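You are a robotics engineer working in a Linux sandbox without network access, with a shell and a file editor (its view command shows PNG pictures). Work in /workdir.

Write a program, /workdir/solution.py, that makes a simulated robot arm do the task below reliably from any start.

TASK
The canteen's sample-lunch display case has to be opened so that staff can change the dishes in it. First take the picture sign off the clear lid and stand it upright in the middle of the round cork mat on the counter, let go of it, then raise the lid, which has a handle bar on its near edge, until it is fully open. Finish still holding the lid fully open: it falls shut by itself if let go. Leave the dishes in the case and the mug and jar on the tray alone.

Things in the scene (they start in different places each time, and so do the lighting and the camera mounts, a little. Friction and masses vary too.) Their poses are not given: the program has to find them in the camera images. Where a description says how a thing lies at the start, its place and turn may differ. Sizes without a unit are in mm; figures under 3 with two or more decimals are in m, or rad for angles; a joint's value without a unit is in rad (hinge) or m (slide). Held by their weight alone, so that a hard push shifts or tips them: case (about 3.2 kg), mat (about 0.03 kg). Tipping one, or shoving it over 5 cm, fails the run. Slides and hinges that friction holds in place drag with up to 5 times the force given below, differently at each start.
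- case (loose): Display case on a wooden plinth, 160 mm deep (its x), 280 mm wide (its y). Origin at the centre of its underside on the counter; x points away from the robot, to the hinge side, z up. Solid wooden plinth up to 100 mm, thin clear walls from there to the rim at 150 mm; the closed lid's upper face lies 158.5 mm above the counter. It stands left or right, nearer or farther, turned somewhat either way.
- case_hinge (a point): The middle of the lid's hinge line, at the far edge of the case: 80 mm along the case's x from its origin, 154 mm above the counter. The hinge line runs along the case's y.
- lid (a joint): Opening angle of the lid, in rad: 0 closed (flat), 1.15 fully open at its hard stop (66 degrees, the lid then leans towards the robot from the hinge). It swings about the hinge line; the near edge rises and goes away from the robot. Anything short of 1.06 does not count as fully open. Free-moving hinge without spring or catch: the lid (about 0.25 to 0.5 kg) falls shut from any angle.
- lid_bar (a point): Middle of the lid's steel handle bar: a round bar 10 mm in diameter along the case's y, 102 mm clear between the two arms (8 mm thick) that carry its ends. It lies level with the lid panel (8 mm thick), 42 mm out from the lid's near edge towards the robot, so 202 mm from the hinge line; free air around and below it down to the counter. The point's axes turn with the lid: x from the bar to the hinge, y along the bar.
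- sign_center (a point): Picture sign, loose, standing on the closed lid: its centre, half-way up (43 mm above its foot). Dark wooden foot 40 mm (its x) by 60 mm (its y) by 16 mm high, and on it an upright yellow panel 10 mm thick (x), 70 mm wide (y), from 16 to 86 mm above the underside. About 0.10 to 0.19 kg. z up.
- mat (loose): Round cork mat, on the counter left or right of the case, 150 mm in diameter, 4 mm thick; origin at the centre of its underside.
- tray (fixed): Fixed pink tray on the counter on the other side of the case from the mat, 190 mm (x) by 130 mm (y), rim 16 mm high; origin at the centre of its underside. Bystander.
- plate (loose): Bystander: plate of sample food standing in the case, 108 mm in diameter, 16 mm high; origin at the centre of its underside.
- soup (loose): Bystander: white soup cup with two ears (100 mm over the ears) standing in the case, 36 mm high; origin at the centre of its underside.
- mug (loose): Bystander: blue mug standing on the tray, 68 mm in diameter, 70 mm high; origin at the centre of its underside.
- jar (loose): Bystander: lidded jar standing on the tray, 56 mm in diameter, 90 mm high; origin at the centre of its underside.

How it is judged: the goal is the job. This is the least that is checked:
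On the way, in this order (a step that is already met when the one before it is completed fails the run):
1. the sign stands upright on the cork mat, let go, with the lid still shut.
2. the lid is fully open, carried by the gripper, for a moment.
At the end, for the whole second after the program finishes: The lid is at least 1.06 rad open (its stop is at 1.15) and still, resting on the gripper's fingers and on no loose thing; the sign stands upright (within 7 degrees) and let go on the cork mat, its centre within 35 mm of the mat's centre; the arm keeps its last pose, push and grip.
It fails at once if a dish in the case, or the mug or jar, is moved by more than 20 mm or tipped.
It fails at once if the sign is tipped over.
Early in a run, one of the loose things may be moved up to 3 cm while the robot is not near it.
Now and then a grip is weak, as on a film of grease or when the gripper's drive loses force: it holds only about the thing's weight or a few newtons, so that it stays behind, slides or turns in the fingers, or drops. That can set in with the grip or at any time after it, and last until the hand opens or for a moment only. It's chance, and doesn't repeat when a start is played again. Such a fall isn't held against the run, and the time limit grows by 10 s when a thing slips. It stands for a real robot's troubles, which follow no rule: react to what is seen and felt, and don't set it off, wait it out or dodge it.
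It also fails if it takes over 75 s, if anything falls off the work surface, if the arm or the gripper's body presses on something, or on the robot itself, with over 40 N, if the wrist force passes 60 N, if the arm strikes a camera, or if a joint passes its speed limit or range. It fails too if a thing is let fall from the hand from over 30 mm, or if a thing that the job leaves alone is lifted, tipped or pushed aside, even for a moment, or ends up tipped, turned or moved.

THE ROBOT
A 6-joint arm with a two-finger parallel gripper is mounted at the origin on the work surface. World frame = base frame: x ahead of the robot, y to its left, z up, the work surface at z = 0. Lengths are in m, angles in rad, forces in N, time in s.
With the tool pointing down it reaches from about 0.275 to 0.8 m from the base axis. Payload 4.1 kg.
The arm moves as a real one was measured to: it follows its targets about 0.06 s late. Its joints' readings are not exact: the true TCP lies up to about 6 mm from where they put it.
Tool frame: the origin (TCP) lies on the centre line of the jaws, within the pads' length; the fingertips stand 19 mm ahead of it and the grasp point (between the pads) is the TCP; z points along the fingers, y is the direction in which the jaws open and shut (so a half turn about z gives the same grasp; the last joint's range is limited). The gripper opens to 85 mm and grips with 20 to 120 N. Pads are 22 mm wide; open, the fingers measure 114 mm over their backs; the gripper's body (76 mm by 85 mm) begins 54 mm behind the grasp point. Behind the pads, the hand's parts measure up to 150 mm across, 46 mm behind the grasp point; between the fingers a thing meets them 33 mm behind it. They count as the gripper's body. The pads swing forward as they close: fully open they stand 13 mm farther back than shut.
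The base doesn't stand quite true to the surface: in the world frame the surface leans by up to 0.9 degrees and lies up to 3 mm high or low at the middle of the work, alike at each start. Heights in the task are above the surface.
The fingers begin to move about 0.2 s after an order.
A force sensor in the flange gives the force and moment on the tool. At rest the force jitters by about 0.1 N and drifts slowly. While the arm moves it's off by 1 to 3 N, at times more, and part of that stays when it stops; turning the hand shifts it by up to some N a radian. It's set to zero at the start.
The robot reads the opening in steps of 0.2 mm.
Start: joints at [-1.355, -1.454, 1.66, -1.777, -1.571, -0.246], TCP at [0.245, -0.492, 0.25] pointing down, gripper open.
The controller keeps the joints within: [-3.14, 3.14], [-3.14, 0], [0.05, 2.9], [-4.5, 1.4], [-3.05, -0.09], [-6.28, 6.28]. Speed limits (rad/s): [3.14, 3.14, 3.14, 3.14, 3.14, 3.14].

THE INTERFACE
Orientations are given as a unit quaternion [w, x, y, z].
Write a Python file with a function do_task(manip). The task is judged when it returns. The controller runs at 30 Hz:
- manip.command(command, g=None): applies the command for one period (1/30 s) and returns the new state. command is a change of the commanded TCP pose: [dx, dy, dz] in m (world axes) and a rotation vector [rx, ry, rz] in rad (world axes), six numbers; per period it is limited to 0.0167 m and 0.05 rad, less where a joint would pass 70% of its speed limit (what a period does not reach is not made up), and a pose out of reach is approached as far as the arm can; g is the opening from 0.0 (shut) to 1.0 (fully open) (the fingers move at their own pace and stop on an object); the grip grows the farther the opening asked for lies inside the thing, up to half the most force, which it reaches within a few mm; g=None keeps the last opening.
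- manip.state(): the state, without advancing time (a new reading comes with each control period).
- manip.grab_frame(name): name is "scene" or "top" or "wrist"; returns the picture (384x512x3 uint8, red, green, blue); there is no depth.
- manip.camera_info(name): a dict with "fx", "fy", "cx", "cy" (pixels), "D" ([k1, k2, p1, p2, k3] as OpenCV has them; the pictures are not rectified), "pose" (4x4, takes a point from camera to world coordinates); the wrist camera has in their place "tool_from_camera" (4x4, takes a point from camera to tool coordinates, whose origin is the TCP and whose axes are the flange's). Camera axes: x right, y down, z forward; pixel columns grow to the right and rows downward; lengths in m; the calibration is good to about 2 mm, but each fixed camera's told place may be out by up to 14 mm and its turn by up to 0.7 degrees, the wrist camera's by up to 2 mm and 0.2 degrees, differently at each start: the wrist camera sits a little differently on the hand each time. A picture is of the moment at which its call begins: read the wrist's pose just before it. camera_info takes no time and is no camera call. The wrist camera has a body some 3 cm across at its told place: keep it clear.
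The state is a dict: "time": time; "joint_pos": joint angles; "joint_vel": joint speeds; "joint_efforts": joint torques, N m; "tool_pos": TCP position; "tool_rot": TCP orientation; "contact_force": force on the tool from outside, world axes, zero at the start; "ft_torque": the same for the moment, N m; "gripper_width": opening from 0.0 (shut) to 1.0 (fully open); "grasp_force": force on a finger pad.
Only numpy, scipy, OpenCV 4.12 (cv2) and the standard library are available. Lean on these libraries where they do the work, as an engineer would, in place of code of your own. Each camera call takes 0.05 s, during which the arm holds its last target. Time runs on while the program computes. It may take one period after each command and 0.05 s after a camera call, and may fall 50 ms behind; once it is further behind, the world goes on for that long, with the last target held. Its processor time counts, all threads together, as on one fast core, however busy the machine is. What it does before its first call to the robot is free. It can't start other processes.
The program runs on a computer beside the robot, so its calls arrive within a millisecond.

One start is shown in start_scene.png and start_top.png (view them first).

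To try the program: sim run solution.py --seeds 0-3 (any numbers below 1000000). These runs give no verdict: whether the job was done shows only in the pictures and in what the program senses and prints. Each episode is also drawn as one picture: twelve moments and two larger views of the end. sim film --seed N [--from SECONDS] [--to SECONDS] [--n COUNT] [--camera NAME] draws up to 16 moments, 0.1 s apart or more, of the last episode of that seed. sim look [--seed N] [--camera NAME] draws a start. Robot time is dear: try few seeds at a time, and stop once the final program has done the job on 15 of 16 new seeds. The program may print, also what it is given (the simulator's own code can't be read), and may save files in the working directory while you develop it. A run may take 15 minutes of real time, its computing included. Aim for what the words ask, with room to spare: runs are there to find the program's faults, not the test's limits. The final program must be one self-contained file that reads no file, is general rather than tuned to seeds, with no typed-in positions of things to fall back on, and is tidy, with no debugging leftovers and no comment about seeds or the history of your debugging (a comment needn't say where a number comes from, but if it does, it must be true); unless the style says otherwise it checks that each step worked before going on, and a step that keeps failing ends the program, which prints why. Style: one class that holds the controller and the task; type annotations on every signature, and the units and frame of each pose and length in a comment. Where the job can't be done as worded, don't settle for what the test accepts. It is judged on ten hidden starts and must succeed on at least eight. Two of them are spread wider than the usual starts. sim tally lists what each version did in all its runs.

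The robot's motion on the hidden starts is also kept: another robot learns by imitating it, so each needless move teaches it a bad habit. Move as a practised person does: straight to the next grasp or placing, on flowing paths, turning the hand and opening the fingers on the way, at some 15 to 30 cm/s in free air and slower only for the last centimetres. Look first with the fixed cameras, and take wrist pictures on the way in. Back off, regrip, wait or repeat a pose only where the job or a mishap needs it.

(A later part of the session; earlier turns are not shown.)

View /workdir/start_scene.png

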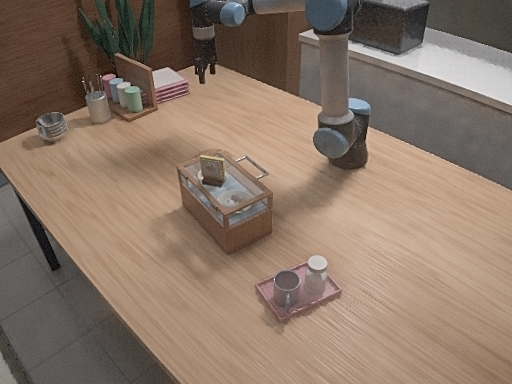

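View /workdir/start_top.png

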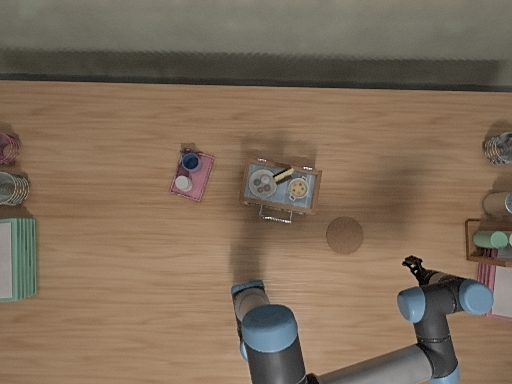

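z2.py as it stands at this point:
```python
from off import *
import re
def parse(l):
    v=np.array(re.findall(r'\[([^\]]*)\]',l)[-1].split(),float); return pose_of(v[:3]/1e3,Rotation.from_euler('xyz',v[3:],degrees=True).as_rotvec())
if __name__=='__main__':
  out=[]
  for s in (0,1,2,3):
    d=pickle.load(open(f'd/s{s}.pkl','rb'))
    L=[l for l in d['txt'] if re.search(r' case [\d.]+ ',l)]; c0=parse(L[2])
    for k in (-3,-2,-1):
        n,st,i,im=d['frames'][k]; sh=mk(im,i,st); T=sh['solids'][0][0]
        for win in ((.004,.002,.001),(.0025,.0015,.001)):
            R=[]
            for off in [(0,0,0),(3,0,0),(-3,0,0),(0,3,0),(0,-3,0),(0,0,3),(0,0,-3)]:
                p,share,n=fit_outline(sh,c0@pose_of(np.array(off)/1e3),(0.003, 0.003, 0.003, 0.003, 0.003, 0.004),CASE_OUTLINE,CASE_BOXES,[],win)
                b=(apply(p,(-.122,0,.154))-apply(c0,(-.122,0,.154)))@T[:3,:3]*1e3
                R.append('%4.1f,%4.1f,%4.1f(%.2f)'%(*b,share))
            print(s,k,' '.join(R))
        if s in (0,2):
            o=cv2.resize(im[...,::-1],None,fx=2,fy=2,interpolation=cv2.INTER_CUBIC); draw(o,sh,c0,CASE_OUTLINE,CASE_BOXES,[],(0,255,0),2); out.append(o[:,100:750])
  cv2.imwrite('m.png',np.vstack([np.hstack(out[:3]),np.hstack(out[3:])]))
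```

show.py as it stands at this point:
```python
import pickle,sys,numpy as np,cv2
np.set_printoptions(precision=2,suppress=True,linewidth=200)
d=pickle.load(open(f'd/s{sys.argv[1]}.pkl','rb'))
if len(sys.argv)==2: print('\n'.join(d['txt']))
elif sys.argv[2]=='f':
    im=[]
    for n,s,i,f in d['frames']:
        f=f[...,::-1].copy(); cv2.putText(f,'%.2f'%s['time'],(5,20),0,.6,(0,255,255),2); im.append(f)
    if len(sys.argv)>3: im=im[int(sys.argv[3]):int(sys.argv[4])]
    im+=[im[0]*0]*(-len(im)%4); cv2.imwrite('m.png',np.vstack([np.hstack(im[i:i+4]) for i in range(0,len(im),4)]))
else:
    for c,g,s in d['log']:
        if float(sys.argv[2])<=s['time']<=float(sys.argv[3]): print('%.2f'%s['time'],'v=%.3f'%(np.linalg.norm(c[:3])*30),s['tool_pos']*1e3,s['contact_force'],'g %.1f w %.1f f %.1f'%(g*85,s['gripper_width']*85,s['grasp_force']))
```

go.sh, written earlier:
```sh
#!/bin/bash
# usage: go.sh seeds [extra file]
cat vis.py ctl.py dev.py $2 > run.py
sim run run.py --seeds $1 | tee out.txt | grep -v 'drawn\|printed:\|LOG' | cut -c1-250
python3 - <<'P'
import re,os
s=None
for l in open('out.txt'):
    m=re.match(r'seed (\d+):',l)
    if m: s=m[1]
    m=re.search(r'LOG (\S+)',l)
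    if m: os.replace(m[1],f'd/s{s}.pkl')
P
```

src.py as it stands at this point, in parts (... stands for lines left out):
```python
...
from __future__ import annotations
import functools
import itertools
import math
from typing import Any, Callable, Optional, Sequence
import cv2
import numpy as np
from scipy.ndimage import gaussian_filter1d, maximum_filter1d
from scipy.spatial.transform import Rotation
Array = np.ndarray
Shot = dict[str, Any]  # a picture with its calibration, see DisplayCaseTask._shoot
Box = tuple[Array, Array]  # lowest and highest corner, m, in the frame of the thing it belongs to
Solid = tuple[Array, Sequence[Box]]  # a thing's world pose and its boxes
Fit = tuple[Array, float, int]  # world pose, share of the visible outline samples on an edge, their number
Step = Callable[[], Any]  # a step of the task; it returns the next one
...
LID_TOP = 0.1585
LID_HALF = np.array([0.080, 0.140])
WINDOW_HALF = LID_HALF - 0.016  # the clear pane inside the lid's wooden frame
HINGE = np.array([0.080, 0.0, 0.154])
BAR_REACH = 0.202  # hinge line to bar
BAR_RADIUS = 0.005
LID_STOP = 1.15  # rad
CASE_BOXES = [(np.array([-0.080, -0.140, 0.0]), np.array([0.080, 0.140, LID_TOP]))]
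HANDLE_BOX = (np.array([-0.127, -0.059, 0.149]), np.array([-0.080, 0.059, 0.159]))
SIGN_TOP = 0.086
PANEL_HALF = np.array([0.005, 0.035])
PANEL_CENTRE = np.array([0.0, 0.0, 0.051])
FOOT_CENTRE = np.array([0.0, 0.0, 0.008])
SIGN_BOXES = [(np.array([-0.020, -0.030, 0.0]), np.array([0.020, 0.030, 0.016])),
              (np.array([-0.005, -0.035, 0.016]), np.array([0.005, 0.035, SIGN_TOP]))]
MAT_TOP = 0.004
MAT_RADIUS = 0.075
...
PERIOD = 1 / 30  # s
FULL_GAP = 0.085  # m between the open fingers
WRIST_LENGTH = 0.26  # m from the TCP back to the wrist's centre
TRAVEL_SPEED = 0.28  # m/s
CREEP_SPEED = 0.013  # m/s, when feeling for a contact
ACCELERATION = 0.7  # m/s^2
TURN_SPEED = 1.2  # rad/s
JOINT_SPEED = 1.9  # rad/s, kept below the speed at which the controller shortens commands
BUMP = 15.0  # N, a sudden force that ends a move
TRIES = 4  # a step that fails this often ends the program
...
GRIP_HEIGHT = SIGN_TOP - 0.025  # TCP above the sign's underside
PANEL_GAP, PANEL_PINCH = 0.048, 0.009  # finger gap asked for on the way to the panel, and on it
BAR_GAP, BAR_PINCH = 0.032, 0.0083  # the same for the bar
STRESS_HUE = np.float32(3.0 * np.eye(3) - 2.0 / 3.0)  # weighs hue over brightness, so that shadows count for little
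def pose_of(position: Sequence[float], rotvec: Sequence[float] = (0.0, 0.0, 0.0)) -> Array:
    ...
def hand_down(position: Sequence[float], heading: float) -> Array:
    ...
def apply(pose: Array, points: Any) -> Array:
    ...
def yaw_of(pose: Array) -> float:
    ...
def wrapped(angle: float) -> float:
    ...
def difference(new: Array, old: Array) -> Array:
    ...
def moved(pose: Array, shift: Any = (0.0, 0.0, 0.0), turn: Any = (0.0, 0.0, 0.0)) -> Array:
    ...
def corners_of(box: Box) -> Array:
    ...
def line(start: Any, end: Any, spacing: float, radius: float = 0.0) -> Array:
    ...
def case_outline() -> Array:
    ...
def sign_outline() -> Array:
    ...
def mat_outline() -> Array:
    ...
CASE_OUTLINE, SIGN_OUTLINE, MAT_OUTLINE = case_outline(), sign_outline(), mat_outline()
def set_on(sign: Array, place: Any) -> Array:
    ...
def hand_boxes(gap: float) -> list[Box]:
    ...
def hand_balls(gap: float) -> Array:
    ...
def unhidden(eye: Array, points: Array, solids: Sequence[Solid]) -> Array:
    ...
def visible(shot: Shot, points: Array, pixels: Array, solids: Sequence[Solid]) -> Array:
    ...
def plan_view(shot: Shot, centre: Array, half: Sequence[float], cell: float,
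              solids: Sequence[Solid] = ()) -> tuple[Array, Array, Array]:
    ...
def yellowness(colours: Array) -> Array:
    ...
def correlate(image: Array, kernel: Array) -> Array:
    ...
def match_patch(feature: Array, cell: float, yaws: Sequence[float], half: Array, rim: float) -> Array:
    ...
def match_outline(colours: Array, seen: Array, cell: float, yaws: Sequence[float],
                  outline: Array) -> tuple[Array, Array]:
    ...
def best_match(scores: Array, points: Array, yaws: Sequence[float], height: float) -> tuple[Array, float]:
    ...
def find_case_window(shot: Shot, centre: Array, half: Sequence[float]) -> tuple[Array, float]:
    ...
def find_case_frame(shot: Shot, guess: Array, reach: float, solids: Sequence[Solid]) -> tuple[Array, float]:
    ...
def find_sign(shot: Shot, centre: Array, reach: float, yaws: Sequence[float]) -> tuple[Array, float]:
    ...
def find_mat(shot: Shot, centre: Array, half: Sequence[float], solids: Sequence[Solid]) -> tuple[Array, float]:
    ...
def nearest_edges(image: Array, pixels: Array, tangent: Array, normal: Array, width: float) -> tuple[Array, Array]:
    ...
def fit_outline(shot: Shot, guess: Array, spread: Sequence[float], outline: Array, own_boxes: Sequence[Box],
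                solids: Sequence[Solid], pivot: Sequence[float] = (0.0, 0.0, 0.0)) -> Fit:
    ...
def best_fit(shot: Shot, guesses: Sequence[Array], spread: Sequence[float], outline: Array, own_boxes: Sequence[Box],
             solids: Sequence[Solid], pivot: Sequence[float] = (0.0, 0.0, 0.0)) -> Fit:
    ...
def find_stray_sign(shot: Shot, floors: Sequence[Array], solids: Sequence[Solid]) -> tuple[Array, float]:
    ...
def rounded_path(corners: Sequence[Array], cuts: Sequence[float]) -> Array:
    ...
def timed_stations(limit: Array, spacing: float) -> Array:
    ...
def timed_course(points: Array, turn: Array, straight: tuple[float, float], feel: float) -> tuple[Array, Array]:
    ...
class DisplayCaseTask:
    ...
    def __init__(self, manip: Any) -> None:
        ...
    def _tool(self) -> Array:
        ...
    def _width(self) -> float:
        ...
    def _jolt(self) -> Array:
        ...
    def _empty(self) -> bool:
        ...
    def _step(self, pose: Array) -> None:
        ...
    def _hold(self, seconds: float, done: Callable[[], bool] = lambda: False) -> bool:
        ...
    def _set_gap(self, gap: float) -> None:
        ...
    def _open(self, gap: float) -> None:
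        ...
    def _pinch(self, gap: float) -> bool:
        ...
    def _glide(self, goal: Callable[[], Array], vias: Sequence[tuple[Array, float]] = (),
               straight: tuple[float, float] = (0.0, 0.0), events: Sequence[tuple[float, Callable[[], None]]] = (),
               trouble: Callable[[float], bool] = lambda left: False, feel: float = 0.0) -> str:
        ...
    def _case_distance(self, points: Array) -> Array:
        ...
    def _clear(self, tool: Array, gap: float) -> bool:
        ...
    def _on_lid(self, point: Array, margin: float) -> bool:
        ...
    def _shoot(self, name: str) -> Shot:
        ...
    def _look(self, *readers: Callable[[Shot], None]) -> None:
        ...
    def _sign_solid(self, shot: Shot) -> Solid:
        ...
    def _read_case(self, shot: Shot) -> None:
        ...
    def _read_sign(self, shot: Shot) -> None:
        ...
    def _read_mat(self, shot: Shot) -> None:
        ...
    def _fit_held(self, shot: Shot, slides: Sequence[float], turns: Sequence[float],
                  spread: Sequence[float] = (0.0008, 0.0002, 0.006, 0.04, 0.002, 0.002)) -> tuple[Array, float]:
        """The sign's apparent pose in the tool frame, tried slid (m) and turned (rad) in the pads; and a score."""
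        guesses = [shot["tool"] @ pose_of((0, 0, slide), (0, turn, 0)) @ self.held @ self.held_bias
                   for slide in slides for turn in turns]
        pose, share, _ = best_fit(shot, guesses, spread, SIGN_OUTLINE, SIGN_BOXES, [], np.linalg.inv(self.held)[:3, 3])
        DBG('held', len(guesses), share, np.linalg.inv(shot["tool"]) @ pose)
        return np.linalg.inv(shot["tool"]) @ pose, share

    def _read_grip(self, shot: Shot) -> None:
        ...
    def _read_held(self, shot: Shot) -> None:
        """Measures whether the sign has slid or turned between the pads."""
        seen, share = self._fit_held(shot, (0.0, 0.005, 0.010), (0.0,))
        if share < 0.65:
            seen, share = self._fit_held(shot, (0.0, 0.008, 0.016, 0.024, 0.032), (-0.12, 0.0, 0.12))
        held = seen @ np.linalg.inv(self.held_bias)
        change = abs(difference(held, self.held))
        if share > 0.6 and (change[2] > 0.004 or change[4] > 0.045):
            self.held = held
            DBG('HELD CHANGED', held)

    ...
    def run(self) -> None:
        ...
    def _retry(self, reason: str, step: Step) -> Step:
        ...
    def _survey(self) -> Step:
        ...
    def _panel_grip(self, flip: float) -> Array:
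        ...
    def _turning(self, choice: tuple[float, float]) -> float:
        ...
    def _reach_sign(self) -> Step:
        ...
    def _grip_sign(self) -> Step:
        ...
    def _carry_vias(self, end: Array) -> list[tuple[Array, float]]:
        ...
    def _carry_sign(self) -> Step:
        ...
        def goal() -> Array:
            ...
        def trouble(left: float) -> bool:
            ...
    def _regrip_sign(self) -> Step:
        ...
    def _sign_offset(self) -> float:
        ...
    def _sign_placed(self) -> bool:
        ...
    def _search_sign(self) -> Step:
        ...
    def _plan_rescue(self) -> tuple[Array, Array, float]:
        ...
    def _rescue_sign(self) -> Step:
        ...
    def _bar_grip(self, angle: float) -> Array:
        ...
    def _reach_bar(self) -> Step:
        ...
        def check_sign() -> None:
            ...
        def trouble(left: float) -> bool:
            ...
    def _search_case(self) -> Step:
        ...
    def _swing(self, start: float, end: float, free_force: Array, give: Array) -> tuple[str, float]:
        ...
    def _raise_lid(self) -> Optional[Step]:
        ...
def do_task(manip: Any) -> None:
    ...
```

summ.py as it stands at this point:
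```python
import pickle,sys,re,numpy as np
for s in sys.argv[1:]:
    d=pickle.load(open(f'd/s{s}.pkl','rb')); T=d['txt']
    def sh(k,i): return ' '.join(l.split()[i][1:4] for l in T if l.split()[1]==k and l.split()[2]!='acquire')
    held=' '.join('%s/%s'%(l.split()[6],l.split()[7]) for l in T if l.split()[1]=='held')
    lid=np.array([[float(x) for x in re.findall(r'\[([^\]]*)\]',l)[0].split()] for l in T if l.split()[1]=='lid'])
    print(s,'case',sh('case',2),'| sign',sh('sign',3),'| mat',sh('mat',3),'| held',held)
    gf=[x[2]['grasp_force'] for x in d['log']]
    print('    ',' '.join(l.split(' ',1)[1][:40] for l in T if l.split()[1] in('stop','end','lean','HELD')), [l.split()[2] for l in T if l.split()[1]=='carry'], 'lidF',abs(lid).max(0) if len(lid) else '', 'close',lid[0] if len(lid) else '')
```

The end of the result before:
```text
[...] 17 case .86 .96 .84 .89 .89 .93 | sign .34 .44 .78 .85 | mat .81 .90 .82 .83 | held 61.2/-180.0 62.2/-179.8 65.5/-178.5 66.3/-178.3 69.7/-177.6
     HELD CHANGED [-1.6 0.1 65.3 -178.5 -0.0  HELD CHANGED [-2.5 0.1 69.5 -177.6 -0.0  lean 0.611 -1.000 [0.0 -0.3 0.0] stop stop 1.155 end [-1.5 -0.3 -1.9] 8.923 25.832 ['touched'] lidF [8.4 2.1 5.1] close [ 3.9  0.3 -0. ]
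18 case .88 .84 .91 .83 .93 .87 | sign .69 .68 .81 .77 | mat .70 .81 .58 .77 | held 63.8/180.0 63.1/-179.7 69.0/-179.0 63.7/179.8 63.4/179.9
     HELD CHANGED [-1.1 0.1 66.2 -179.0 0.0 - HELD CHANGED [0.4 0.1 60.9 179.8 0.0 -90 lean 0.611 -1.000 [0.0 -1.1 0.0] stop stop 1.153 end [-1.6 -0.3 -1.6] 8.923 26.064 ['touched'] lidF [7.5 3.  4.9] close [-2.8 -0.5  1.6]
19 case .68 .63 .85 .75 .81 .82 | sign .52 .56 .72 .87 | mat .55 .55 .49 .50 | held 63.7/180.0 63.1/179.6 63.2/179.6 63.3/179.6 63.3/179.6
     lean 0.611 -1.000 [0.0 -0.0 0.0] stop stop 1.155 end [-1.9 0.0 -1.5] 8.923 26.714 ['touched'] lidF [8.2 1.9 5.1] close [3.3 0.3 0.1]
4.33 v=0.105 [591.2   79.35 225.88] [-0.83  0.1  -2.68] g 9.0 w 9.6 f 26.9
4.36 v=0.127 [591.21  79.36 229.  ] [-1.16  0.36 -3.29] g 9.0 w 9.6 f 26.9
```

```bash
cd /workdir; python3 - <<'E'
s=open('src.py').read()
s=s.replace("""                  spread: Sequence[float] = (0.0008, 0.0002, 0.006, 0.04, 0.002, 0.002)) -> tuple[Array, float]:""","""                  spread: Sequence[float]) -> tuple[Array, float]:""")
s=s.replace('''        """Measures whether the sign has slid or turned between the pads."""
        seen, share = self._fit_held(shot, (0.0, 0.005, 0.010), (0.0,))
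        if share < 0.65:
            seen, share = self._fit_held(shot, (0.0, 0.008, 0.016, 0.024, 0.032), (-0.12, 0.0, 0.12))
''','''        """Measures whether the sign has slid between the pads or, if that does not fit, has turned as well."""
        seen, share = self._fit_held(shot, (0.0, 0.006, 0.012), (0.0,), (0.0002, 0.0002, 0.006, 0.002, 0.002, 0.002))
        if share < 0.6:
            seen, share = self._fit_held(shot, (0.0, 0.008, 0.016, 0.024, 0.032), (-0.12, 0.0, 0.12),
                                         (0.0005, 0.0002, 0.006, 0.03, 0.002, 0.002))
''')
open('src.py','w').write(s)
E
cat > z4.py <<'E'
from z2 import *
import src
LOG=[]
src.DBG=lambda *a: LOG.append(a)
class Fake:
    def state(s): return s.st
    def camera_info(s,n): return s.i
    def grab_frame(s,n): return s.im
for s in sys.argv[1:]:
    d=pickle.load(open(f'd/s{s}.pkl','rb')); F=[f for f in d['frames'] if f[1]['grasp_force']>5 and f[1]['tool_pos'][2]<.3]
    m=Fake(); m.st=F[0][1]; t=DisplayCaseTask(m); t.held=np.linalg.inv(hand_down((0,0,GRIP_HEIGHT),math.pi/2)); LOG.clear()
    for k,(n,m.st,m.i,m.im) in enumerate(F[:5]): t._look(t._read_held if k else t._read_grip)
    print(s,' '.join('%d:%.2f/%.1f'%(a[1],a[2],a[3][2,3]*1e3) if a[0]=='held' else 'CHANGED' for a in LOG))
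E
python3 z4.py 0 1 2 3 $(seq 7 14) 16 17 18 19
echo '[1,0.0,0.7,10.6]' > fault.json; ./go.sh 20 fault.py;  python3 show.py 20 | grep -v ' lid \|case\|cand'
echo '[1,1.3,0.06,10.4]' > fault.json; ./go.sh 21 fault.py;  python3 show.py 21 | grep -v ' lid \|case\|cand'
```

```text
0 3:0.76/63.9 3:0.81/62.9 3:0.82/62.9 3:0.81/62.5
1 3:0.84/63.9 3:0.74/64.2 3:0.72/63.7 3:0.79/64.8
2 3:0.78/63.8 3:0.76/63.7 3:0.81/63.8 3:0.82/63.7
3 3:0.81/64.1 3:0.78/63.6 3:0.81/65.5 3:0.80/64.5
7 3:0.79/61.0 3:0.80/61.1 3:0.84/61.2 3:0.85/61.3 3:0.78/61.6
8 3:0.77/63.8 3:0.79/63.8 3:0.74/64.1 3:0.78/64.2 3:0.80/63.9
9 3:0.79/58.2 3:0.76/59.9 3:0.76/59.6 3:0.77/59.4 3:0.79/60.5
10 3:0.88/64.0 3:0.89/64.1 3:0.73/63.6 3:0.70/66.1 3:0.73/64.3
11 3:0.79/61.4 3:0.78/62.0 3:0.74/63.1 3:0.76/62.7 3:0.75/63.1
12 3:0.75/63.8 3:0.78/64.2 3:0.64/63.7 3:0.76/63.6 3:0.75/64.5
13 3:0.82/63.9 3:0.77/64.1 3:0.81/65.3 3:0.79/65.5 3:0.84/65.1
14 3:0.80/64.0 3:0.85/64.4 3:0.88/64.1 3:0.86/64.4 3:0.85/64.3
16 3:0.87/63.9 3:0.90/63.9 3:0.95/63.9 3:0.95/63.8 3:0.95/63.8
17 3:0.85/61.2 3:0.81/62.3 3:0.77/61.4 3:0.83/61.8 3:0.78/61.7
18 3:0.87/63.8 3:0.83/63.5 3:0.79/63.6 3:0.86/64.0 3:0.88/63.7
19 3:0.76/63.7 3:0.77/63.1 3:0.82/62.9 3:0.86/63.2 3:0.75/62.9
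seed 20: ran (16.73 s, 0.08 s of it while the program computed)
  peaks (forces smoothed over 0.04 s; joint_speed as a share of its limit): {'wrist_N': 14.94, 'joint_speed': 0.36}
    At 4.0 s the sign slips in the fingers.
    Done: the sign stands 1 mm from the mat's centre, and the lid is held at its stop, felt at 1.16 rad.
1 run
0.00 STEP _survey
0.00 survey 0.672 12.495 0.525 [602.0 18.0 0.0 0.0 0.0 -12.0] [612.0 -74.5 158.5 0.0 0.0 105.0] [572.0 342.0 0.0 0.0 0.0 0.0]
0.00 STEP _reach_sign
2.12 sign 19.905 0.746 130 [612.1 -59.5 160.0 -0.1 -0.2 105.3]
2.37 sign 26.503 0.927 178 [612.7 -60.4 159.3 -0.0 -0.1 104.4]
2.65 sign 28.843 0.844 160 [612.5 -61.1 158.7 0.0 -0.0 105.0]
3.38 STEP _grip_sign
3.72 held 3 0.827 [-0.0 0.9 63.8 180.0 0.0 -90.0]
3.72 STEP _carry_sign
4.03 carry halted [612.5 -61.1 227.8 180.0 0.0 15.0] [612.6 -61.1 227.0 180.0 -0.0 15.0]
4.03 STEP _regrip_sign
4.03 held 3 0.745 [-0.1 -0.2 70.8 -180.0 0.0 -90.0]
4.03 HELD CHANGED [-0.1 -0.2 68.1 -180.0 0.0 -90.0]
5.12 STEP _grip_sign
5.52 held 3 0.788 [-0.2 0.0 64.0 -180.0 0.0 -90.0]
5.52 STEP _carry_sign
5.80 held 3 0.808 [-0.2 0.0 64.1 -180.0 0.0 -90.0]
7.45 held 3 0.837 [-0.3 0.1 64.5 -180.0 0.0 -90.0]
7.53 mat 0.417 0.698 126 [574.4 334.1 -0.1 -0.0 -0.0 0.0]
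7.87 held 3 0.827 [-0.3 0.0 64.4 -180.0 0.0 -90.0]
7.95 mat 0.414 0.778 117 [575.0 334.5 -0.0 -0.0 0.0 -0.0]
8.22 held 3 0.837 [-0.3 0.0 64.3 -180.0 0.0 -90.0]
8.30 mat 0.339 0.636 110 [574.8 334.2 0.3 0.0 -0.0 0.0]
9.43 carry touched [574.8 334.2 64.3 -180.0 0.0 77.8] [574.8 334.3 64.1 180.0 -0.0 77.8]
9.77 STEP _reach_bar
9.77 lean 0.611 1.000 [0.0 -0.9 0.0]
10.23 sign 26.293 0.859 184 [573.9 335.0 3.1 -0.0 0.1 167.4]
10.32 mat 0.241 0.625 112 [574.8 334.6 0.9 0.0 0.0 0.0]
12.50 STEP _raise_lid
15.20 stop stop 1.164
15.43 end [-1.6 -0.1 -1.5] 8.761 24.277
seed 21: ran (15.11 s, 0.09 s of it while the program computed)
  peaks (forces smoothed over 0.04 s; joint_speed as a share of its limit): {'wrist_N': 9.43, 'joint_speed': 0.43}
    Done: the sign stands 1 mm from the mat's centre, and the lid is held at its stop, felt at 1.16 rad.
1 run
0.00 STEP _survey
0.00 survey 0.621 10.556 0.467 [584.0 96.0 0.0 0.0 0.0 -12.0] [589.0 166.0 158.5 0.0 0.0 135.0] [491.0 441.0 0.0 0.0 0.0 0.0]
0.00 STEP _reach_sign
2.79 sign 17.906 0.530 168 [559.0 141.4 159.1 0.0 -0.0 142.7]
3.04 sign 25.458 0.797 192 [572.1 157.7 158.9 -0.1 0.1 142.3]
3.33 sign 25.848 0.812 191 [572.5 157.4 159.0 -0.0 0.0 142.9]
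4.06 STEP _grip_sign
4.39 held 3 0.760 [-0.1 0.4 61.1 180.0 -0.0 90.0]
4.39 STEP _carry_sign
4.67 held 3 0.837 [-0.1 0.0 61.7 180.0 -0.0 90.0]
5.92 held 3 0.692 [-0.1 0.1 72.4 180.0 -0.0 90.0]
5.92 HELD CHANGED [-0.0 0.1 72.3 180.0 0.0 90.0]
6.01 mat 0.367 0.810 121 [492.2 405.6 0.5 0.0 -0.0 -0.0]
6.34 held 3 0.655 [-0.1 0.1 81.5 180.0 -0.0 90.0]
6.34 HELD CHANGED [0.0 0.1 81.4 180.0 0.0 90.0]
6.42 mat 0.277 0.718 124 [490.2 404.3 1.7 -0.0 0.0 -0.0]
6.69 held 3 0.655 [-0.1 0.1 81.7 180.0 0.0 90.0]
6.78 mat 0.278 0.730 115 [490.6 404.5 1.8 -0.0 0.0 -0.0]
7.97 carry touched [490.7 404.6 85.6 -180.0 0.0 -100.3] [490.8 404.7 85.4 -180.0 0.0 -100.3]
8.31 STEP _reach_bar
8.31 lean 0.611 -1.000 [0.0 -0.4 0.0]
8.78 sign 24.455 0.741 189 [489.9 405.2 4.1 0.0 0.1 169.9]
8.86 mat 0.153 0.646 113 [490.9 404.2 1.1 -0.0 0.0 -0.0]
10.97 STEP _raise_lid
13.57 stop stop 1.157
13.81 end [-1.0 0.1 -1.5] 8.761 24.873
```

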